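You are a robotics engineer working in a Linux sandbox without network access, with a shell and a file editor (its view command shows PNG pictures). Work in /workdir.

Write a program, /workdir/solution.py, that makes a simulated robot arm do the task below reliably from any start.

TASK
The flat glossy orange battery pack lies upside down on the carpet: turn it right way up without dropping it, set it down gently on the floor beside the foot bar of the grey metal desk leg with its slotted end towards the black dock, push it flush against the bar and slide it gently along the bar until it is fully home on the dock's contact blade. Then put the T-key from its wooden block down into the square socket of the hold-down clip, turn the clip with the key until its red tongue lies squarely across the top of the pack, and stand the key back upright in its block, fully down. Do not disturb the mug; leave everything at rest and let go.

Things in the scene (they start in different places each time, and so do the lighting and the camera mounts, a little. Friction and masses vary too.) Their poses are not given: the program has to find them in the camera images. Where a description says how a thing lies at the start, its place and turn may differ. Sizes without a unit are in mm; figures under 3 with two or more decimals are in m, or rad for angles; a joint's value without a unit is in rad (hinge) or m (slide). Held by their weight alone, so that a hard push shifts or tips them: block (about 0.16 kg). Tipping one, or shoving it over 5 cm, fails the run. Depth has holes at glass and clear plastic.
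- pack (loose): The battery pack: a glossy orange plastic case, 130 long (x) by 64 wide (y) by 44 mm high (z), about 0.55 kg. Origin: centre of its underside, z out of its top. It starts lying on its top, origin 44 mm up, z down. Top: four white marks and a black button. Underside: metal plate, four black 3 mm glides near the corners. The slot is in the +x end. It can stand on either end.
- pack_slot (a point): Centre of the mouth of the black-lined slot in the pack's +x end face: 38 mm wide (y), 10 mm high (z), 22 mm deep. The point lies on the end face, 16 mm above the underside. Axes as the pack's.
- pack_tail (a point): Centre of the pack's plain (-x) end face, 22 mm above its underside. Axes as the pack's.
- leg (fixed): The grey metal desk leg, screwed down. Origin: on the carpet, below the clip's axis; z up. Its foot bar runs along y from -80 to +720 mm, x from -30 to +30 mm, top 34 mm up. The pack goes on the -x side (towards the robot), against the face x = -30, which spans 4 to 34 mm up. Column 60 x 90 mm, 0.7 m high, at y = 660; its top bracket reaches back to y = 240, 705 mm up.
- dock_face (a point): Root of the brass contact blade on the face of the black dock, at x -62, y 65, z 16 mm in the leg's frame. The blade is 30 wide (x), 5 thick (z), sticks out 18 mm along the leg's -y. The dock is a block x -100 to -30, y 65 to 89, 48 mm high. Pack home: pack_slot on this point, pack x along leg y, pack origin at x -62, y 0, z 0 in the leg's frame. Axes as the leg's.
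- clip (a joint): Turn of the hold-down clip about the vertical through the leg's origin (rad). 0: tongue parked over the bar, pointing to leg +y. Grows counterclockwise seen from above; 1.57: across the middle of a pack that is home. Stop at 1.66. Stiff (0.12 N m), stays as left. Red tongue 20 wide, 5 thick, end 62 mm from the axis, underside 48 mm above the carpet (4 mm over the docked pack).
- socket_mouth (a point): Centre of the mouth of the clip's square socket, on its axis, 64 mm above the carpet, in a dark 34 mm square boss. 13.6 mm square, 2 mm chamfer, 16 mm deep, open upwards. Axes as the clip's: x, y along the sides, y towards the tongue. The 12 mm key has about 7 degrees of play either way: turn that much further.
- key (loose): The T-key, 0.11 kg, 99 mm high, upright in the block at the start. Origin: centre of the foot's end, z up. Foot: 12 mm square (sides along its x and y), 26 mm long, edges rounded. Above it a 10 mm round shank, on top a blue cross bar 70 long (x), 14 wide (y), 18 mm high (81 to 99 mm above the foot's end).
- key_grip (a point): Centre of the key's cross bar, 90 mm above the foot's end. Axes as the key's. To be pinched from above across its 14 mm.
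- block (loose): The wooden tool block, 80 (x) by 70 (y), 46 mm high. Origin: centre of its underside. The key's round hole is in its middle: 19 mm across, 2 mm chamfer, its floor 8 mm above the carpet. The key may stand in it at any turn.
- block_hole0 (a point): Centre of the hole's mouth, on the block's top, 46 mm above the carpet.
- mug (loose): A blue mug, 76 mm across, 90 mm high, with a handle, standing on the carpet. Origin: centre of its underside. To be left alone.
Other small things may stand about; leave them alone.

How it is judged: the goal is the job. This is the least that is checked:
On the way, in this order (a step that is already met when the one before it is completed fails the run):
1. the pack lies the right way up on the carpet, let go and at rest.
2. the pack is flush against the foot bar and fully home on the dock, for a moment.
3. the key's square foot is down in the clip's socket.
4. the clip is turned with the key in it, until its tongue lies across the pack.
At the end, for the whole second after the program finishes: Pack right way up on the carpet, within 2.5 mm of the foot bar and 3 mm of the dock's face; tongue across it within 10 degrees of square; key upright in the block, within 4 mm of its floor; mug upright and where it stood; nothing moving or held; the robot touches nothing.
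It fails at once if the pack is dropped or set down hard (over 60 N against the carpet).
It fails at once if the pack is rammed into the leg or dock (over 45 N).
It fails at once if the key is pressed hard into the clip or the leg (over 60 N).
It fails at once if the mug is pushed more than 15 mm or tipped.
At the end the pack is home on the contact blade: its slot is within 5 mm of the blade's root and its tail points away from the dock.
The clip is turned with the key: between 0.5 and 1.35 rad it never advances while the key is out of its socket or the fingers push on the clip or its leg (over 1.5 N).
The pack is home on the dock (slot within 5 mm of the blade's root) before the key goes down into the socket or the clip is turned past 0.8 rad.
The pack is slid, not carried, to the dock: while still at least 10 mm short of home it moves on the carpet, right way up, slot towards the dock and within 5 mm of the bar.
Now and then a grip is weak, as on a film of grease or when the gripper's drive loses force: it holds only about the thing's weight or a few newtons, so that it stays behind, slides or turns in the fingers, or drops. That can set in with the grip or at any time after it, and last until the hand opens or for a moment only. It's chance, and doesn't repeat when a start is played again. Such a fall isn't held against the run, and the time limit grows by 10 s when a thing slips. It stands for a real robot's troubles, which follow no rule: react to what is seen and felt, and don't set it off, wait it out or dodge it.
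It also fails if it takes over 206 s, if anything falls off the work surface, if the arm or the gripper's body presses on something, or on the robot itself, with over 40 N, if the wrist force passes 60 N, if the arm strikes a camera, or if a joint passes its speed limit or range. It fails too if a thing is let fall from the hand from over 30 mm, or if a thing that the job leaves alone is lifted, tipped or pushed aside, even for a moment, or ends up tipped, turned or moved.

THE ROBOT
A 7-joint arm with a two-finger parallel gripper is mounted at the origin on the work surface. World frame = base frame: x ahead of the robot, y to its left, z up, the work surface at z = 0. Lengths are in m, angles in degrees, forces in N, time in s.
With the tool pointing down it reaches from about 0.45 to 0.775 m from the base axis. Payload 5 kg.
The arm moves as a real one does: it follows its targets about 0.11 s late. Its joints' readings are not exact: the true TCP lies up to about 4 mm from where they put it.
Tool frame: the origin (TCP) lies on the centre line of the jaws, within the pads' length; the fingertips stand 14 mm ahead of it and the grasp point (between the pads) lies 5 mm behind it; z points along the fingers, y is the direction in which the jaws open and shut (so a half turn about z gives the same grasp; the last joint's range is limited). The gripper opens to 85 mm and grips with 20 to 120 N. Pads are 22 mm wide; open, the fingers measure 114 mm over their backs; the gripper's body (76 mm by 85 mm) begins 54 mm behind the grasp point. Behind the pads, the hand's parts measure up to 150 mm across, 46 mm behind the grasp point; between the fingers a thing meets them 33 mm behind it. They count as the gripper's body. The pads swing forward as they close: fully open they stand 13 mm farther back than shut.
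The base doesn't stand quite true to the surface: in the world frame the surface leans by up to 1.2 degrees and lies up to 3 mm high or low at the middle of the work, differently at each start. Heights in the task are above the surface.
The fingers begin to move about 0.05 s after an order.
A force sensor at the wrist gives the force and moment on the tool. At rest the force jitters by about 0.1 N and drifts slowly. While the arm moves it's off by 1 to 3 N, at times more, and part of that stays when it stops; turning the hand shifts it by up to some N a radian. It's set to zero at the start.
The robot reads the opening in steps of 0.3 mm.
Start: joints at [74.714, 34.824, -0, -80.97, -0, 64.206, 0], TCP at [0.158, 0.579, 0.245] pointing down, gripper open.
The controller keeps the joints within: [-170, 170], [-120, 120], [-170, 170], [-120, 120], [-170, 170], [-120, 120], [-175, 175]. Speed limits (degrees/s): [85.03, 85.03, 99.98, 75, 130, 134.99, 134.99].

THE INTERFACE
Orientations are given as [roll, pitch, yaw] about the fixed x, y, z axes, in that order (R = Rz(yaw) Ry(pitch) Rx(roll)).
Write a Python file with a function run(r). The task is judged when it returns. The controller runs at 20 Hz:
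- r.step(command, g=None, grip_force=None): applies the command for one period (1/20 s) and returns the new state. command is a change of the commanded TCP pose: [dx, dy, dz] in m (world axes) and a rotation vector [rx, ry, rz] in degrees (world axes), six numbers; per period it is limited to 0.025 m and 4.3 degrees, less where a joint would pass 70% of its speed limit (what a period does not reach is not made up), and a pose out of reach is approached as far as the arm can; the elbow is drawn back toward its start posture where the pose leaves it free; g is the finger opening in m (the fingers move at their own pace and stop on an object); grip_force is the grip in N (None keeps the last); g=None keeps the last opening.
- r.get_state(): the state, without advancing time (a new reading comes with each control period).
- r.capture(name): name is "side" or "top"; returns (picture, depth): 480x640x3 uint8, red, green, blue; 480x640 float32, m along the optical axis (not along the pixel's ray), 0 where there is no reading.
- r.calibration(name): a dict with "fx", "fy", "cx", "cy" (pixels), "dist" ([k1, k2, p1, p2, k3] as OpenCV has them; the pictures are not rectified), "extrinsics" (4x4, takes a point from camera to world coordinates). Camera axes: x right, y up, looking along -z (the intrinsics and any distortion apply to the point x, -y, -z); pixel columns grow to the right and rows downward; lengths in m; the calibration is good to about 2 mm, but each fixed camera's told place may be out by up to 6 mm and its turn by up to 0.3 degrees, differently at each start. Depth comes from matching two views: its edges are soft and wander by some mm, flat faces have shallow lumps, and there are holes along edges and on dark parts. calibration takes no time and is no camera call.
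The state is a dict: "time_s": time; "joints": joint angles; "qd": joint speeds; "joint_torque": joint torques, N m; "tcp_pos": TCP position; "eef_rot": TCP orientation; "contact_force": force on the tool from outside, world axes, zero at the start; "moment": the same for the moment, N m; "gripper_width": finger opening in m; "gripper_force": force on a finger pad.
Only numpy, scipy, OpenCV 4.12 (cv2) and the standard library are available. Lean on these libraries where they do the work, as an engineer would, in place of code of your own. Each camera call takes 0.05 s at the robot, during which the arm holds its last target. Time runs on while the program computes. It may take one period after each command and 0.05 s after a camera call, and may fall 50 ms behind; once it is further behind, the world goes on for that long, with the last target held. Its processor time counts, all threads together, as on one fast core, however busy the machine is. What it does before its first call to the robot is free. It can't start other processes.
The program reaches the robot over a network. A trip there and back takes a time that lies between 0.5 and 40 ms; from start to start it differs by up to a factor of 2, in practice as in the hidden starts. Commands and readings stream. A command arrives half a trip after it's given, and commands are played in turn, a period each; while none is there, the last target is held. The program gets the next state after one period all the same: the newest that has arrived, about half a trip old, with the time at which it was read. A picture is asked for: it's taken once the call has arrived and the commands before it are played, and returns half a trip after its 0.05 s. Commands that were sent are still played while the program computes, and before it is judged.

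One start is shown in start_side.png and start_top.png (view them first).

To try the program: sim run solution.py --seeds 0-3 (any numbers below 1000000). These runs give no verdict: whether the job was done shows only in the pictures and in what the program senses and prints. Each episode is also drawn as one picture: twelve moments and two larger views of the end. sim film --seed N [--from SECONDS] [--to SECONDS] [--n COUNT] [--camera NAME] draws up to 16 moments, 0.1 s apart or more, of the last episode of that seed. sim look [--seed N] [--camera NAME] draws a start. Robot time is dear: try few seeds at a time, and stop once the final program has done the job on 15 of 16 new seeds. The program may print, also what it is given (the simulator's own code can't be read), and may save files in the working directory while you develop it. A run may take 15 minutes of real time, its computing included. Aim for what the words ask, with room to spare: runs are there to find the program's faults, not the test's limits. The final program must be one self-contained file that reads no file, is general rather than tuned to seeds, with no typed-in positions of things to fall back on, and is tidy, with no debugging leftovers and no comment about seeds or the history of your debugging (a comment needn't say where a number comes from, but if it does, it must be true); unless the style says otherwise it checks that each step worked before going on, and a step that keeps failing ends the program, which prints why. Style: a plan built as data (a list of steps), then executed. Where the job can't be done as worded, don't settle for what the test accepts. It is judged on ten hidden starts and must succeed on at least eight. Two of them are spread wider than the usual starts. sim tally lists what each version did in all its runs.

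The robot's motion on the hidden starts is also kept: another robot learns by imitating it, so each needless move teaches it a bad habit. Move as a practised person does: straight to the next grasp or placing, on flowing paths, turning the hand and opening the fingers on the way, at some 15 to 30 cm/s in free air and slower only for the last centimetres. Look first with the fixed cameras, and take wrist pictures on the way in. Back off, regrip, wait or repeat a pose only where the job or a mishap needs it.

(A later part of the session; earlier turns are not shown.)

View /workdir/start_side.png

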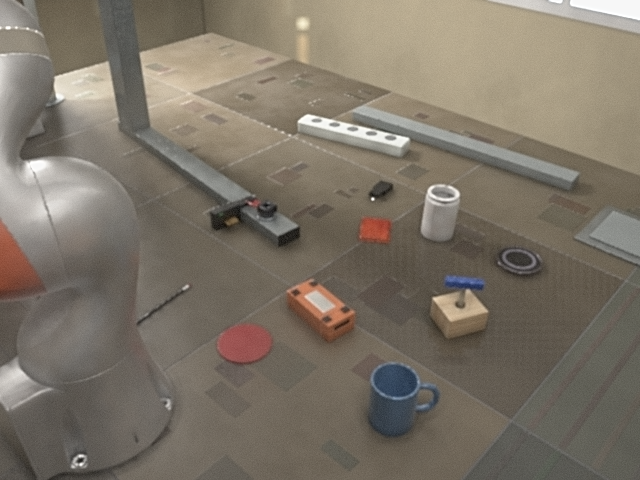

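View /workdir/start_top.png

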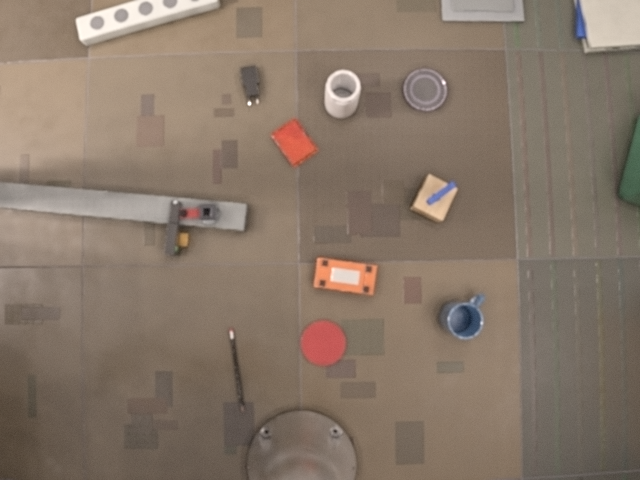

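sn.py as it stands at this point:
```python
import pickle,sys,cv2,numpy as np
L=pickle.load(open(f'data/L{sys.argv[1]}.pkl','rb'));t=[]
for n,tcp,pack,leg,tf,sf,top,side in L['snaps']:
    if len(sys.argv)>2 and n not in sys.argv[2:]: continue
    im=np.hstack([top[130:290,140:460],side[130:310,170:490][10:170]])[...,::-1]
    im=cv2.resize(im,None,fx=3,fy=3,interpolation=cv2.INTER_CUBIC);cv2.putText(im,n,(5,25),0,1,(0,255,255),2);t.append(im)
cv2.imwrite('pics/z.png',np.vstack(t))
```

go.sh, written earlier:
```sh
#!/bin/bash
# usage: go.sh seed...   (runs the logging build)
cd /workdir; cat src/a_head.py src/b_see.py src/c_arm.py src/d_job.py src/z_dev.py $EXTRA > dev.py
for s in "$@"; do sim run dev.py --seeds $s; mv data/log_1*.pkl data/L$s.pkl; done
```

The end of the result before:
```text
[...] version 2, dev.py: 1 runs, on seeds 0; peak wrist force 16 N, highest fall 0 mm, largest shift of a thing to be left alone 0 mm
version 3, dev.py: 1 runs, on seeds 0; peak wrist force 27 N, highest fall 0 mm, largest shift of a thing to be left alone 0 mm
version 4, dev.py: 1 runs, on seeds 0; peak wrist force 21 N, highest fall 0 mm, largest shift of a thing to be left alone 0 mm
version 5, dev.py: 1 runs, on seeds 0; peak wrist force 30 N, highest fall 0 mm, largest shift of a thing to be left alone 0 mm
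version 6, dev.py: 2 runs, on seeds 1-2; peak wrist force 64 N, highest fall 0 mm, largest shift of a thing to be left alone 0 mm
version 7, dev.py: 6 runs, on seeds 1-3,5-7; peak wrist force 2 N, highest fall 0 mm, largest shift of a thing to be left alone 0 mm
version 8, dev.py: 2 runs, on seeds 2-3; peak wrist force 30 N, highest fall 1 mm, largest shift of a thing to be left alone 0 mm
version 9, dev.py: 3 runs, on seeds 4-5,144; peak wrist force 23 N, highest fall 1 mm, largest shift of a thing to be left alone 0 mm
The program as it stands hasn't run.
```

```bash
cd /workdir && ./go.sh 10 11 12
```

```text
seed 10: ran (43.19 s, 0.19 s of it while the program computed)
  peaks (forces smoothed over 0.04 s; joint_speed as a share of its limit): {'wrist_N': 20.99, 'joint_speed': 0.58}
  printed:
    0.00 start [603.8 204.1   0. ] [501.2 -59.1  22. ] yaw -80 clip 5.1
    3.42 hand top 0.45
    3.42 hand side 0.35
    3.42 hand offset [-0.3 -5.1  0.9] 0.88
    8.50 down 0.1
    14.65 down 2.5
    18.35 flush 0.3
    22.70 home -0.1
    25.45 sway 0.72 [ 0.4 -0.3  0. ]
    25.45 packhome 1.00 [-0.4 -0.9  0. ]
    29.07 inhand [-3.3  0.   4.4] -0.3
    32.12 seated 0 along/across [0.3 0.7] leg [0.2 0.7] z -2.6
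    34.02 turned play 13.8 tq 0.14 [-1.3  0.6  0. ]
    37.12 inhand [-3.5 -0.   1.7] -0.3
    40.47 seated 0 along/across [ 0.2 -0.1] leg [ 0.3 -0.1] z -0.4
    41.62 sway 0.72 [-0.2  0.   0. ]
    41.62 clip 85.6 [-0.2 -0.8  0. ] key 1.00 [1.9 1.  0. ]
    Done: the pack is docked and clipped, and the key is back in its block.
seed 10 drawn, picture: /workdir/pics/film_26_10.png
1 run
seed 11: ran (51.74 s, 0.14 s of it while the program computed)
  peaks (forces smoothed over 0.04 s; joint_speed as a share of its limit): {'wrist_N': 33.97, 'joint_speed': 0.58}
  printed:
    0.00 start [557.2 215.9   0. ] [463.  -26.7  22. ] yaw -82 clip 14.9
    3.23 hand top 0.60
    3.23 hand side 0.49
    3.23 hand offset [ 2.6 -1.2 -2. ] 0.13
    8.57 down 0.7
    15.17 down 2.6
    19.32 flush 2.4
    23.72 home 0.9
    26.42 sway 0.76 [ 0.5 -0.5  0. ]
    26.42 packhome 1.00 [-0.6  0.8  0. ]
    29.94 inhand None
    33.42 hint [ 260.8 -265.7]
    40.82 seated 4 along/across [ 1.2 -3.5] leg [ 3.7 -0.3] z -0.7
    42.62 turned play 16.3 tq 0.12 [-2.3  2.5  0. ]
    45.62 inhand [-2.   0.   4.2] -0.1
    48.99 seated 0 along/across [ 0.1 -0.2] leg [ 0.1 -0.3] z -0.5
    50.14 sway 0.75 [0.1 0.  0. ]
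    50.14 clip 86.7 [-0.5  0.4  0. ] key 1.00 [1.9 2.8 0. ]
    Done: the pack is docked and clipped, and the key is back in its block.
seed 11 drawn, picture: /workdir/pics/film_27_11.png
1 run
seed 12: ran (43.05 s, 0.09 s of it while the program computed)
  peaks (forces smoothed over 0.04 s; joint_speed as a share of its limit): {'wrist_N': 20.68, 'joint_speed': 0.58}
  printed:
    0.00 start [568.1 246.7   0. ] [559.1 -66.7  22. ] yaw -103 clip 10.9
    3.51 hand top 0.56
    3.51 hand side 0.72
    3.51 hand offset [ 1.4 -7.1  2.5] 1.10
    8.53 down -0.2
    14.13 down 13.9
    17.93 flush -0.6
    22.28 home -0.2
    25.18 sway 0.71 [ 0.1 -0.1  0. ]
    25.18 packhome 1.00 [-0.3 -0.5  0. ]
    28.95 inhand [-8.4 -0.  -2.2] 0.3
    31.89 seated 0 along/across [-0.1  0.3] leg [0.3 0.2] z -1.4
    33.74 turned play 13.8 tq 0.14 [0.1 0.8 0. ]
    36.99 inhand [-1.4 -0.   1.5] 0.1
    40.33 seated 0 along/across [0.3 0. ] leg [ 0.3 -0.1] z -0.5
    41.48 sway 0.73 [-0.1 -0.   0. ]
    41.48 clip 86.9 [-0.1 -0.4  0. ] key 0.96 [1.4 0.5 0. ]
    Done: the pack is docked and clipped, and the key is back in its block.
seed 12 drawn, picture: /workdir/pics/film_28_12.png
1 run
```

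```bash
cd /workdir && cat lg.py sl.py tr.py; python3 lg.py 12 12.5 15 1; python3 sl.py 12 10.5 14.3 2; sim film --seed 12 --from 12.8 --to 15 --n 12 --camera side
```

```bash
cd /workdir && python3 tr.py 11 30 41 | head -170; python3 sn.py 11
```

```text
import pickle,sys,numpy as np
np.set_printoptions(precision=1,suppress=True,linewidth=220,floatmode='fixed')
L=pickle.load(open(f'data/L{sys.argv[1]}.pkl','rb'));a,b=map(float,sys.argv[2:4]);k=int(sys.argv[4]) if len(sys.argv)>4 else 1
for st,c,g,cum in L['steps'][::k]:
    if a<=st['time_s']<=b: print('%.2f'%st['time_s'],st['tcp_pos']*1e3,'err',(L['s0']['tcp_pos']+cum-st['tcp_pos'])*1e3,'F',st['contact_force'],'M',st['moment']*100,'w %.1f %.0f'%(st['gripper_width']*1e3,st['gripper_force']))
import pickle,sys,numpy as np
np.set_printoptions(precision=2,suppress=True)
L=pickle.load(open(f'data/L{sys.argv[1]}.pkl','rb'));a,b=map(float,sys.argv[2:4])
for t,m,e,al,g in L['slip'][::int(sys.argv[4])]:
  if a<t<b: print('%.2f'%t,m,e,'res %.2f allowed %.2f gap %.0f'%(np.linalg.norm(m-e),al,g*1e3))
import pickle,sys,numpy as np
np.set_printoptions(precision=2,suppress=True,linewidth=200)
L=pickle.load(open(f'data/L{sys.argv[1]}.pkl','rb'));S={round(s[0]['time_s'],2):s[0] for s in L['steps']}
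a,b=map(float,sys.argv[2:4])
for t,h,l,f,p in L.get('ease',[]):
    if a<t<b: print('%.2f h %.1f load %.1f'%(t,h*1e3,l),f,p*1e3)
for t,q,d,w,f in L.get('turn',[]):
    if a<t<b: print('%.2f yaw %.1f tq %.2f w %.1f'%(t,S[round(t,2)]['eef_rot'][2],q,w*1e3),d*1e3,f)
12.53 [466.6  95.3 122.6] err [ 0.9  6.3 -2.9] F [ 0.4  0.8 -5.4] M [114.2  -9.6   2.3] w 62.6 110
12.58 [466.7  98.0 121.1] err [ 1.1  6.5 -3.8] F [-0.5  1.6 -4.8] M [99.2 -8.3  2.2] w 62.6 110
12.63 [467.0 100.8 119.2] err [ 1.1  6.4 -4.5] F [ 0.1  0.0 -5.2] M [87.1 -7.0  1.9] w 62.6 110
12.68 [467.2 103.7 117.0] err [ 1.1  6.1 -4.8] F [-0.1  0.4 -5.9] M [72.6 -5.7  2.0] w 62.6 110
12.73 [467.5 106.4 114.6] err [ 1.1  5.7 -5.0] F [-0.7 -0.1 -5.3] M [57.7 -4.7  1.1] w 62.6 110
12.78 [467.8 108.9 112.2] err [ 1.1  5.5 -5.2] F [-0.4  0.0 -5.3] M [44.2 -3.1  0.6] w 62.6 110
12.83 [468.0 111.4 109.7] err [ 1.1  5.2 -5.2] F [-0.5 -0.2 -5.3] M [31.8 -1.8  1.1] w 62.6 110
12.88 [468.3 113.7 107.2] err [ 1.1  5.0 -5.4] F [ 0.2  0.0 -5.2] M [19.4 -0.5  1.0] w 62.6 110
12.93 [468.6 116.0 104.6] err [ 1.0  4.8 -5.4] F [-0.4  0.1 -6.1] M [ 8.7 -0.3  0.7] w 62.6 110
12.98 [468.8 118.1 102.0] err [ 1.0  4.7 -5.4] F [ 0.6  0.2 -6.6] M [-1.9  1.3  0.4] w 62.6 110
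13.03 [469.1 120.2  99.5] err [ 1.0  4.6 -5.4] F [ 0.8 -0.5 -6.0] M [-12.2   1.7   0.4] w 62.6 110
13.08 [469.3 122.2  96.9] err [ 1.0  4.5 -5.4] F [-0.1 -0.6 -5.6] M [-21.3   2.2  -0.2] w 62.6 110
13.13 [469.5 124.2  94.3] err [ 1.0  4.4 -5.4] F [-0.2  0.3 -6.6] M [-31.5   3.4   0.2] w 62.6 110
13.18 [469.7 126.2  91.7] err [ 1.0  4.3 -5.4] F [-0.2 -0.4 -6.8] M [-39.6   4.6  -0.5] w 62.6 110
13.23 [470.0 128.1  89.2] err [ 0.9  4.3 -5.5] F [ 0.5 -0.9 -6.3] M [-48.4   4.9  -0.5] w 62.6 110
13.28 [470.2 129.9  86.6] err [ 0.9  4.4 -5.5] F [ 0.1 -0.6 -6.9] M [-56.4   5.5  -0.9] w 62.6 110
13.33 [470.4 131.9  83.9] err [ 1.0  4.3 -5.5] F [ 0.7  0.4 -6.7] M [-63.8   5.7  -0.2] w 62.6 110
13.38 [470.6 133.7  81.3] err [ 0.9  4.3 -5.6] F [ 0.2  0.0 -6.6] M [-72.2   7.6  -0.6] w 62.6 110
13.43 [470.9 135.7  78.7] err [ 0.9  4.4 -5.7] F [ 0.3  0.0 -6.5] M [-80.1   7.8  -1.0] w 62.6 110
13.48 [471.0 137.5  76.0] err [ 0.9  4.5 -5.8] F [-0.2 -0.5 -6.6] M [-86.2   8.7  -0.5] w 62.6 110
13.53 [471.3 139.4  73.2] err [ 0.9  4.6 -5.9] F [-0.3 -0.8 -6.1] M [-94.3   8.8  -0.9] w 62.6 110
13.58 [471.5 141.4  70.5] err [ 0.9  4.7 -6.1] F [ 0.8 -0.2 -6.6] M [-101.7   11.4   -0.8] w 62.6 110
13.63 [471.7 143.4  67.6] err [ 0.9  4.9 -6.3] F [-0.2 -0.1 -6.4] M [-109.4   10.8   -2.0] w 62.6 110
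13.68 [472.1 145.5  64.6] err [ 0.9  5.2 -6.7] F [-0.7 -0.5 -6.2] M [-115.8   11.6   -2.0] w 62.6 110
13.73 [472.3 147.7  61.4] err [ 1.0  5.3 -7.2] F [-0.5 -1.0 -6.0] M [-123.2   13.5   -0.3] w 62.6 110
13.78 [472.5 150.0  58.1] err [ 1.0  5.6 -7.9] F [-0.3 -0.7 -6.0] M [-131.2   13.4   -2.0] w 62.6 110
13.83 [472.8 152.4  54.4] err [ 1.0  5.6 -8.5] F [ 0.1 -0.2 -5.4] M [-135.4   13.6   -2.0] w 62.6 110
13.88 [473.0 154.7  50.5] err [ 1.0  4.7 -7.9] F [ 0.5 -0.2 -4.7] M [-139.5   14.4   -2.1] w 62.6 110
13.93 [473.3 156.8  46.6] err [ 0.8  3.2 -6.6] F [-0.2  0.7 -6.4] M [-151.4   15.1   -2.5] w 62.6 110
13.98 [473.5 158.3  43.2] err [ 0.6  2.0 -5.1] F [ 0.3  1.1 -4.3] M [-90.4   2.6  -4.6] w 62.6 110
14.03 [473.8 159.2  40.7] err [ 0.4  1.1 -4.0] F [-1.0 -0.1 -3.4] M [-108.1   14.0   10.6] w 62.6 94
14.08 [473.9 159.7  38.6] err [ 0.3  0.5 -3.1] F [-1.2 -2.0  7.7] M [-8.0 20.6 14.4] w 62.6 68
14.13 [474.0 160.0  37.2] err [0.1 0.3 1.6] F [-1.2 -1.8  5.6] M [-24.1  26.9  16.1] w 62.9 54
14.18 [473.9 160.2  36.9] err [0.2 0.1 1.9] F [-0.2  0.6 -5.2] M [-96.8  10.4   1.2] w 62.9 49
14.23 [474.0 160.3  37.9] err [0.1 0.0 1.0] F [ 0.7 -0.2  0.8] M [-62.7   5.3  -2.8] w 66.6 0
14.28 [474.1 160.3  38.5] err [ 0.1 -0.0  0.4] F [ 0.0 -0.1  0.4] M [-62.4   6.7  -1.9] w 73.5 0
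14.33 [474.1 160.3  38.8] err [-0.0 -0.0  0.1] F [-0.2  0.1  0.1] M [-63.4   6.9  -1.3] w 76.6 0
14.38 [474.1 160.4  38.8] err [ 0.0 -0.1  0.0] F [-0.1  0.3  0.0] M [-62.8   7.2  -1.9] w 76.9 0
14.43 [474.1 160.4  38.8] err [ 0.0 -0.2  0.2] F [-0.0  0.1 -0.0] M [-63.2   7.1  -1.0] w 76.9 0
14.48 [474.1 160.3  38.9] err [-0.0 -0.6  0.9] F [-0.0  0.2 -0.2] M [-63.8   7.2  -1.9] w 76.9 0
14.53 [474.1 160.1  39.1] err [-0.2 -1.7  2.5] F [ 0.1  0.5 -0.3] M [-63.1   6.6  -1.7] w 76.9 0
14.58 [474.0 159.6  39.9] err [-0.4 -3.5  5.0] F [ 0.1  0.9 -0.9] M [-63.3   5.9  -2.5] w 76.9 0
14.63 [473.7 158.4  41.7] err [-0.5 -5.6  8.0] F [-0.2  1.3 -1.1] M [-63.8   6.6  -0.9] w 76.9 0
14.68 [473.5 156.4  44.6] err [-0.6 -7.5 10.8] F [-0.2  1.5 -1.6] M [-63.6   5.6  -1.6] w 76.9 0
14.73 [473.2 153.5  48.9] err [-0.9 -8.8 12.8] F [ 0.2  1.3 -0.9] M [-63.0   6.8  -1.6] w 76.9 0
14.78 [472.8 149.9  54.2] err [-1.5 -8.5 13.5] F [-0.7  0.4 -0.2] M [-63.1   6.5  -1.9] w 76.9 0
14.83 [472.2 146.0  60.0] err [-2.6 -6.3 12.7] F [ 0.4 -0.1  0.3] M [-64.7   6.3  -2.3] w 76.9 0
14.88 [471.3 142.7  65.7] err [-4.3 -2.2 10.7] F [-0.7 -0.8  0.8] M [-64.8   4.5  -2.8] w 76.9 0
14.93 [469.8 140.7  70.5] err [-5.7  2.4  7.6] F [ 0.3 -2.3  0.0] M [-69.1   4.0  -3.1] w 73.5 0
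14.98 [467.6 140.7  74.2] err [-5.8  5.1  4.8] F [-0.3 -2.8  0.0] M [-66.2   6.0  -2.5] w 66.6 0
11.88 [ 0.37  0.13 -0.06] [ 0.77 -0.07  0.  ] res 0.46 allowed 0.42 gap 0
11.98 [ 1.12 -0.1  -0.  ] [ 0.77 -0.07  0.  ] res 0.35 allowed 0.42 gap 1
12.08 [ 1.09 -0.11  0.01] [ 0.76 -0.07  0.  ] res 0.33 allowed 0.42 gap 6
12.18 [ 0.95 -0.1   0.  ] [ 0.74 -0.07  0.  ] res 0.22 allowed 0.42 gap 13
12.28 [ 0.83 -0.09 -0.01] [ 0.67 -0.06  0.  ] res 0.16 allowed 0.41 gap 17
12.38 [ 0.72 -0.08  0.  ] [ 0.57 -0.06  0.  ] res 0.16 allowed 0.40 gap 18
12.48 [ 0.58 -0.07 -0.  ] [ 0.45 -0.04  0.  ] res 0.13 allowed 0.38 gap 18
12.58 [ 0.41 -0.06 -0.01] [ 0.33 -0.03  0.  ] res 0.08 allowed 0.36 gap 18
12.68 [ 0.26 -0.05 -0.01] [ 0.2  -0.02  0.  ] res 0.07 allowed 0.34 gap 18
12.78 [ 0.09 -0.03 -0.02] [ 0.08 -0.01  0.  ] res 0.03 allowed 0.32 gap 18
12.88 [-0.05 -0.02 -0.01] [-0.02 -0.    0.  ] res 0.04 allowed 0.32 gap 19
12.98 [-0.18 -0.01 -0.02] [-0.11  0.01  0.  ] res 0.07 allowed 0.37 gap 19
13.08 [-0.29 -0.01 -0.02] [-0.19  0.02  0.  ] res 0.11 allowed 0.41 gap 19
13.18 [-0.4   0.01 -0.02] [-0.26  0.02  0.  ] res 0.14 allowed 0.45 gap 19
13.28 [-0.5   0.01 -0.03] [-0.33  0.03  0.  ] res 0.17 allowed 0.49 gap 19
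13.38 [-0.59  0.03 -0.02] [-0.39  0.03  0.  ] res 0.20 allowed 0.52 gap 19
13.48 [-0.66  0.03 -0.02] [-0.45  0.04  0.  ] res 0.22 allowed 0.56 gap 19
13.58 [-0.76  0.05 -0.02] [-0.51  0.05  0.  ] res 0.25 allowed 0.59 gap 19
13.68 [-0.84  0.05 -0.03] [-0.56  0.05  0.  ] res 0.27 allowed 0.62 gap 19
13.78 [-0.93  0.06 -0.03] [-0.62  0.06  0.  ] res 0.31 allowed 0.65 gap 19
13.88 [-0.95  0.07 -0.03] [-0.68  0.06  0.  ] res 0.27 allowed 0.69 gap 18
13.98 [-0.41 -0.05 -0.06] [-0.72  0.07  0.  ] res 0.34 allowed 0.71 gap 16
picture: /workdir/pics/part_0_12.png
```

```text
30.57 h 87.9 load 0.0 [ 0.  0. -0.] [557.15 215.9  172.95]
30.62 h 87.9 load -0.2 [-0. -0.  0.] [557.15 215.9  172.91]
30.67 h 87.9 load 0.2 [ 0.03 -0.02 -0.  ] [557.18 215.94 172.86]
30.72 h 87.5 load 0.0 [ 0.05 -0.   -0.  ] [557.16 215.94 172.48]
30.77 h 87.0 load -0.2 [ 0.03 -0.   -0.  ] [557.17 215.9  171.95]
30.82 h 86.4 load 0.1 [ 0.04 -0.03 -0.  ] [557.18 215.92 171.41]
30.87 h 85.8 load 0.2 [ 0.03 -0.04 -0.  ] [557.16 215.91 170.79]
30.92 h 85.2 load -0.1 [ 0.01 -0.   -0.  ] [557.17 215.93 170.21]
30.97 h 84.6 load -0.2 [ 0.03 -0.03 -0.  ] [557.13 215.91 169.6 ]
31.02 h 84.0 load -0.0 [ 0.02 -0.   -0.  ] [557.14 215.89 168.97]
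31.07 h 83.4 load -0.2 [ 0.03 -0.03 -0.  ] [557.16 215.9  168.38]
31.12 h 82.8 load -0.0 [ 0.02 -0.01 -0.  ] [557.18 215.94 167.83]
31.17 h 82.2 load 0.1 [ 0.   -0.01 -0.  ] [557.17 215.9  167.23]
31.22 h 81.6 load -0.1 [ 0.01 -0.02 -0.  ] [557.14 215.93 166.6 ]
31.27 h 81.0 load -0.0 [-0.01 -0.01  0.  ] [557.13 215.94 166.01]
31.32 h 80.4 load -0.0 [ 0.02  0.   -0.  ] [557.15 215.93 165.4 ]
31.37 h 79.8 load -0.2 [ 0.02 -0.03 -0.  ] [557.13 215.92 164.78]
31.42 h 79.2 load -0.1 [-0.02 -0.01  0.  ] [557.14 215.91 164.22]
31.47 h 78.6 load -0.1 [ 0.   -0.03 -0.  ] [557.17 215.91 163.61]
31.52 h 78.0 load -0.0 [ 0.02 -0.01 -0.  ] [557.17 215.9  163.  ]
31.57 h 77.4 load -0.0 [ 0.01 -0.03 -0.  ] [557.16 215.88 162.4 ]
31.62 h 76.8 load 0.0 [ 0.   -0.01 -0.  ] [557.16 215.92 161.81]
31.67 h 76.2 load -0.1 [ 0.02 -0.02 -0.  ] [557.13 215.87 161.18]
31.72 h 75.6 load 0.0 [ 0.02 -0.01 -0.  ] [557.15 215.92 160.63]
31.77 h 75.0 load -0.0 [ 0.02 -0.04 -0.  ] [557.14 215.92 160.01]
31.82 h 74.4 load -0.0 [ 0.02 -0.01 -0.  ] [557.15 215.91 159.41]
31.87 h 73.8 load -0.1 [ 0.02 -0.03 -0.  ] [557.16 215.93 158.81]
31.92 h 73.2 load -0.4 [-0.01 -0.01  0.  ] [557.13 215.93 158.19]
31.97 h 72.6 load -0.1 [ 0.03  0.   -0.  ] [557.16 215.93 157.62]
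32.02 h 72.0 load 0.0 [ 0.02 -0.   -0.  ] [557.11 215.95 156.99]
32.07 h 71.4 load -0.2 [ 0.04  0.01 -0.  ] [557.17 215.91 156.43]
32.12 h 70.8 load 0.1 [ 0.01 -0.   -0.  ] [557.14 215.9  155.81]
32.17 h 70.2 load 0.1 [ 0.01 -0.02 -0.  ] [557.14 215.91 155.2 ]
32.22 h 69.6 load -0.1 [-0. -0.  0.] [557.15 215.93 154.62]
32.27 h 69.0 load -0.1 [ 0.   -0.03 -0.  ] [557.11 215.93 153.99]
32.32 h 68.4 load -0.2 [ 0.01 -0.03 -0.  ] [557.17 215.93 153.45]
32.37 h 67.8 load -0.1 [ 0.03 -0.02 -0.  ] [557.18 215.88 152.82]
32.42 h 67.2 load -0.0 [ 0.02 -0.01 -0.  ] [557.13 215.93 152.22]
32.47 h 66.6 load -0.1 [-0. -0.  0.] [557.16 215.9  151.6 ]
32.52 h 66.0 load -0.5 [ 0.02 -0.   -0.  ] [557.16 215.9  151.  ]
32.57 h 65.4 load -0.3 [-0.01 -0.04  0.  ] [557.19 215.91 150.43]
32.62 h 64.8 load -0.3 [ 0.03 -0.03 -0.  ] [557.14 215.93 149.8 ]
32.67 h 64.2 load -0.2 [ 0.02 -0.   -0.  ] [557.13 215.9  149.18]
32.72 h 63.6 load -0.3 [ 0.02 -0.02 -0.  ] [557.12 215.92 148.59]
32.77 h 63.1 load 8.5 [-0.12 -0.46  0.  ] [557.2  215.92 148.08]
32.82 h 62.8 load 17.7 [-0.64 -1.16  0.  ] [557.43 215.98 147.75]
32.87 h 62.7 load 16.0 [-0.88 -1.27  0.  ] [557.52 215.98 147.71]
32.92 h 63.1 load 6.7 [-0.75 -0.75  0.  ] [557.42 215.95 148.06]
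32.97 h 63.2 load 3.8 [-0.39 -0.4   0.  ] [557.29 215.91 148.2 ]
33.02 h 63.3 load 2.6 [-0.16 -0.14  0.  ] [557.2  215.83 148.28]
33.07 h 63.3 load 2.4 [-0.   -0.01  0.  ] [557.12 215.8  148.28]
33.12 h 63.3 load 3.1 [ 0.08  0.01 -0.  ] [557.15 215.78 148.27]
33.17 h 63.2 load 5.1 [-0.   -0.02  0.  ] [557.19 215.77 148.2 ]
33.22 h 63.1 load 6.9 [-0.11 -0.15  0.  ] [557.22 215.82 148.11]
33.27 h 63.1 load 7.7 [-0.21 -0.24  0.  ] [557.27 215.76 148.05]
33.32 h 63.1 load 8.0 [-0.24 -0.26  0.  ] [557.24 215.8  148.05]
33.37 h 63.0 load 8.0 [-0.26 -0.28  0.  ] [557.23 215.79 147.99]
34.02 h 64.9 load -0.1 [ 0.01 -0.05 -0.  ] [557.67 212.12 149.92]
34.07 h 64.9 load -0.2 [ 0.03 -0.05 -0.  ] [557.69 211.99 149.93]
34.12 h 64.8 load 0.1 [ 0.01 -0.03 -0.  ] [557.69 211.92 149.82]
34.17 h 64.5 load -0.2 [ 0.03 -0.04 -0.  ] [557.68 211.94 149.47]
34.22 h 64.0 load -0.2 [ 0.02 -0.04 -0.  ] [557.7  211.95 148.95]
34.27 h 63.4 load 0.6 [-0.04  0.01 -0.  ] [557.7  211.92 148.4 ]
34.32 h 62.9 load 11.3 [-0.32 -0.34  0.  ] [557.76 211.97 147.93]
34.37 h 62.7 load 20.2 [-0.88 -0.82  0.  ] [558.01 212.06 147.67]
34.42 h 62.6 load 17.9 [-1.06 -0.96  0.  ] [558.11 212.06 147.62]
34.47 h 63.0 load 8.0 [-0.78 -0.44  0.  ] [558.   212.05 147.97]
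34.52 h 63.1 load 4.5 [-0.32 -0.07  0.  ] [557.87 211.94 148.1 ]
34.57 h 63.2 load 3.0 [-0.04  0.16 -0.  ] [557.74 211.93 148.19]
34.62 h 63.3 load 2.6 [ 0.1   0.27 -0.  ] [557.72 211.9  148.25]
34.67 h 63.2 load 3.2 [ 0.14  0.29 -0.  ] [557.68 211.91 148.19]
34.72 h 63.1 load 5.2 [ 0.08  0.27 -0.  ] [557.71 211.91 148.1 ]
34.77 h 63.0 load 7.1 [-0.01  0.18 -0.  ] [557.72 211.92 148.02]
34.82 h 63.0 load 7.8 [-0.09  0.11 -0.  ] [557.78 211.93 147.98]
34.87 h 63.0 load 8.2 [-0.14  0.07 -0.  ] [557.79 211.93 147.97]
34.92 h 63.0 load 8.1 [-0.17  0.08 -0.  ] [557.8  211.94 147.97]
35.67 h 64.9 load -0.2 [-0.01  0.04 -0.  ] [556.66 219.36 149.89]
35.72 h 64.9 load -0.1 [-0.01  0.02 -0.  ] [556.65 219.67 149.91]
35.77 h 64.8 load 0.1 [ 0.05 -0.02 -0.  ] [556.67 219.83 149.84]
35.82 h 64.5 load 0.4 [ 0.01 -0.01 -0.  ] [556.66 219.84 149.5 ]
35.87 h 64.0 load -0.0 [ 0.02 -0.01 -0.  ] [556.64 219.9  148.99]
35.92 h 63.4 load 8.1 [-0.29 -0.41  0.  ] [556.68 219.88 148.44]
35.97 h 63.2 load 18.8 [-1.02 -1.25  0.  ] [556.89 219.93 148.17]
36.02 h 63.1 load 17.4 [-1.31 -1.42  0.  ] [557.04 219.92 148.13]
36.07 h 63.4 load 6.8 [-0.92 -0.76  0.  ] [556.89 219.87 148.43]
36.12 h 63.6 load 3.2 [-0.39 -0.3   0.  ] [556.76 219.81 148.59]
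36.17 h 63.7 load 1.5 [-0.02  0.04 -0.  ] [556.64 219.78 148.65]
36.22 h 63.6 load 1.2 [ 0.15  0.17 -0.  ] [556.54 219.74 148.62]
36.27 h 63.6 load 1.8 [ 0.23  0.22 -0.  ] [556.56 219.72 148.6 ]
36.32 h 63.5 load 4.2 [ 0.09  0.16 -0.  ] [556.57 219.74 148.53]
36.37 h 63.4 load 7.2 [-0.12 -0.09  0.  ] [556.59 219.77 148.4 ]
36.42 h 63.4 load 9.5 [-0.32 -0.29  0.  ] [556.66 219.77 148.36]
36.47 h 63.3 load 10.3 [-0.45 -0.38  0.  ] [556.72 219.76 148.34]
36.52 h 63.3 load 10.3 [-0.49 -0.41  0.  ] [556.7  219.76 148.34]
37.17 h 65.0 load -0.0 [-0.02 -0.05  0.  ] [553.45 215.8  150.  ]
37.22 h 65.0 load -0.1 [-0.   -0.06  0.  ] [553.3  215.52 150.  ]
37.27 h 65.0 load -0.0 [-0.02 -0.02  0.  ] [553.26 215.42 149.95]
37.32 h 64.6 load 0.1 [ 0.02 -0.03 -0.  ] [553.22 215.43 149.61]
37.37 h 64.1 load 0.1 [ 0.01 -0.02 -0.  ] [553.24 215.38 149.07]
37.42 h 63.5 load 1.5 [-0.02 -0.06  0.  ] [553.19 215.4  148.49]
37.47 h 63.2 load 16.1 [-0.54 -0.77  0.  ] [553.37 215.44 148.16]
37.52 h 62.9 load 25.5 [-1.23 -1.41  0.  ] [553.62 215.49 147.88]
37.57 h 62.9 load 23.0 [-1.39 -1.5   0.  ] [553.74 215.53 147.91]
37.62 h 63.3 load 9.8 [-1.12 -0.93  0.  ] [553.58 215.42 148.28]
37.67 h 63.4 load 4.1 [-0.46 -0.33  0.  ] [553.32 215.34 148.39]
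37.72 h 63.5 load 1.8 [ 0.02  0.09 -0.  ] [553.16 215.31 148.48]
37.77 h 63.5 load 1.1 [ 0.19  0.21 -0.  ] [553.07 215.22 148.49]
37.82 h 63.5 load 1.8 [ 0.3   0.27 -0.  ] [553.09 215.16 148.48]
37.87 h 63.4 load 4.4 [ 0.16  0.24 -0.  ] [553.09 215.21 148.43]
37.92 h 63.3 load 7.7 [ 0.04  0.05 -0.  ] [553.12 215.22 148.31]
37.97 h 63.3 load 10.1 [-0.14 -0.15  0.  ] [553.18 215.29 148.27]
38.02 h 63.2 load 10.8 [-0.26 -0.25  0.  ] [553.2  215.23 148.23]
38.77 h 64.9 load -0.1 [ 0.07 -0.02 -0.  ] [560.64 216.31 149.92]
38.82 h 64.9 load -0.1 [ 0.05 -0.   -0.  ] [560.92 216.36 149.91]
38.87 h 64.8 load 0.2 [ 0.05 -0.01 -0.  ] [561.08 216.46 149.84]
38.92 h 64.5 load -0.2 [ 0.03 -0.01 -0.  ] [561.08 216.49 149.46]
38.97 h 64.0 load -0.2 [ 0.   -0.03 -0.  ] [561.15 216.43 149.02]
39.02 h 63.4 load 0.0 [ 0.01 -0.05 -0.  ] [561.11 216.46 148.4 ]
39.07 h 62.8 load 5.3 [-0.15 -1.05  0.  ] [561.14 216.43 147.83]
39.12 h 62.3 load 1.8 [-0.64 -1.92  0.  ] [561.15 216.38 147.27]
39.17 h 61.9 load -1.2 [-0.53 -2.01  0.  ] [561.05 216.26 146.93]
39.22 h 62.2 load 0.6 [-0.35 -1.67  0.  ] [560.99 216.22 147.23]
39.27 h 62.4 load 0.4 [-0.27 -1.41  0.  ] [561.06 216.18 147.43]
39.32 h 62.4 load 1.0 [-0.19 -1.28  0.  ] [561.03 216.13 147.37]
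39.37 h 62.3 load 0.7 [-0.28 -1.23  0.  ] [561.06 216.04 147.26]
39.42 h 62.1 load 0.9 [-0.4  -1.27  0.  ] [561.   215.96 147.07]
39.47 h 61.9 load 0.2 [-0.47 -1.3   0.  ] [561.   215.87 146.87]
39.52 h 61.6 load 0.1 [-0.4 -1.3  0. ] [560.91 215.83 146.61]
39.57 h 61.4 load 0.2 [-0.37 -1.28  0.  ] [560.94 215.71 146.43]
39.62 h 61.2 load 0.7 [-0.4  -1.18  0.  ] [560.95 215.69 146.2 ]
39.67 h 60.8 load 0.4 [-0.31 -1.12  0.  ] [560.93 215.68 145.77]
39.72 h 60.2 load 0.3 [-0.31 -1.04  0.  ] [560.85 215.59 145.19]
39.77 h 59.6 load 0.1 [-0.28 -0.92  0.  ] [560.87 215.53 144.61]
39.82 h 59.0 load 0.1 [-0.26 -0.83  0.  ] [560.86 215.52 144.01]
39.87 h 58.4 load 0.0 [-0.27 -0.77  0.  ] [560.86 215.42 143.43]
39.92 h 57.8 load 0.1 [-0.3 -0.7  0. ] [560.85 215.38 142.83]
39.97 h 57.2 load 0.3 [-0.3  -0.64  0.  ] [560.81 215.39 142.23]
40.02 h 56.6 load 0.2 [-0.31 -0.61  0.  ] [560.79 215.34 141.6 ]
40.07 h 56.0 load 0.1 [-0.36 -0.56  0.  ] [560.79 215.29 141.01]
40.12 h 55.4 load -0.0 [-0.35 -0.55  0.  ] [560.76 215.27 140.39]
40.17 h 54.8 load -0.2 [-0.36 -0.53  0.  ] [560.77 215.29 139.83]
40.22 h 54.2 load 0.2 [-0.4  -0.54  0.  ] [560.74 215.25 139.19]
40.27 h 53.6 load -0.1 [-0.4  -0.51  0.  ] [560.74 215.26 138.61]
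40.32 h 53.0 load 0.1 [-0.4 -0.5  0. ] [560.72 215.23 138.01]
40.37 h 52.4 load 0.1 [-0.41 -0.52  0.  ] [560.73 215.27 137.45]
40.42 h 51.8 load 0.1 [-0.45 -0.5   0.  ] [560.72 215.22 136.85]
40.47 h 51.2 load -0.2 [-0.44 -0.53  0.  ] [560.71 215.21 136.19]
40.52 h 50.6 load -0.1 [-0.46 -0.52  0.  ] [560.67 215.23 135.63]
40.57 h 50.0 load -0.2 [-0.45 -0.53  0.  ] [560.66 215.14 135.  ]
40.62 h 49.4 load 0.1 [-0.45 -0.52  0.  ] [560.67 215.15 134.41]
40.67 h 48.8 load -0.0 [-0.45 -0.5   0.  ] [560.64 215.1  133.8 ]
40.72 h 48.2 load 0.1 [-0.5  -0.46  0.  ] [560.66 215.14 133.23]
40.87 yaw -82.4 tq -0.01 w 13.8 [560.6  215.07 132.96] [-2.  -1.4  0. ]
40.92 yaw -82.3 tq -0.00 w 13.8 [560.52 215.02 132.96] [-1.19 -0.74  0.  ]
40.97 yaw -81.8 tq -0.00 w 13.8 [560.51 215.02 132.96] [-0.54 -0.35  0.  ]
```

View /workdir/pics/part_0_12.png

View /workdir/pics/z.png

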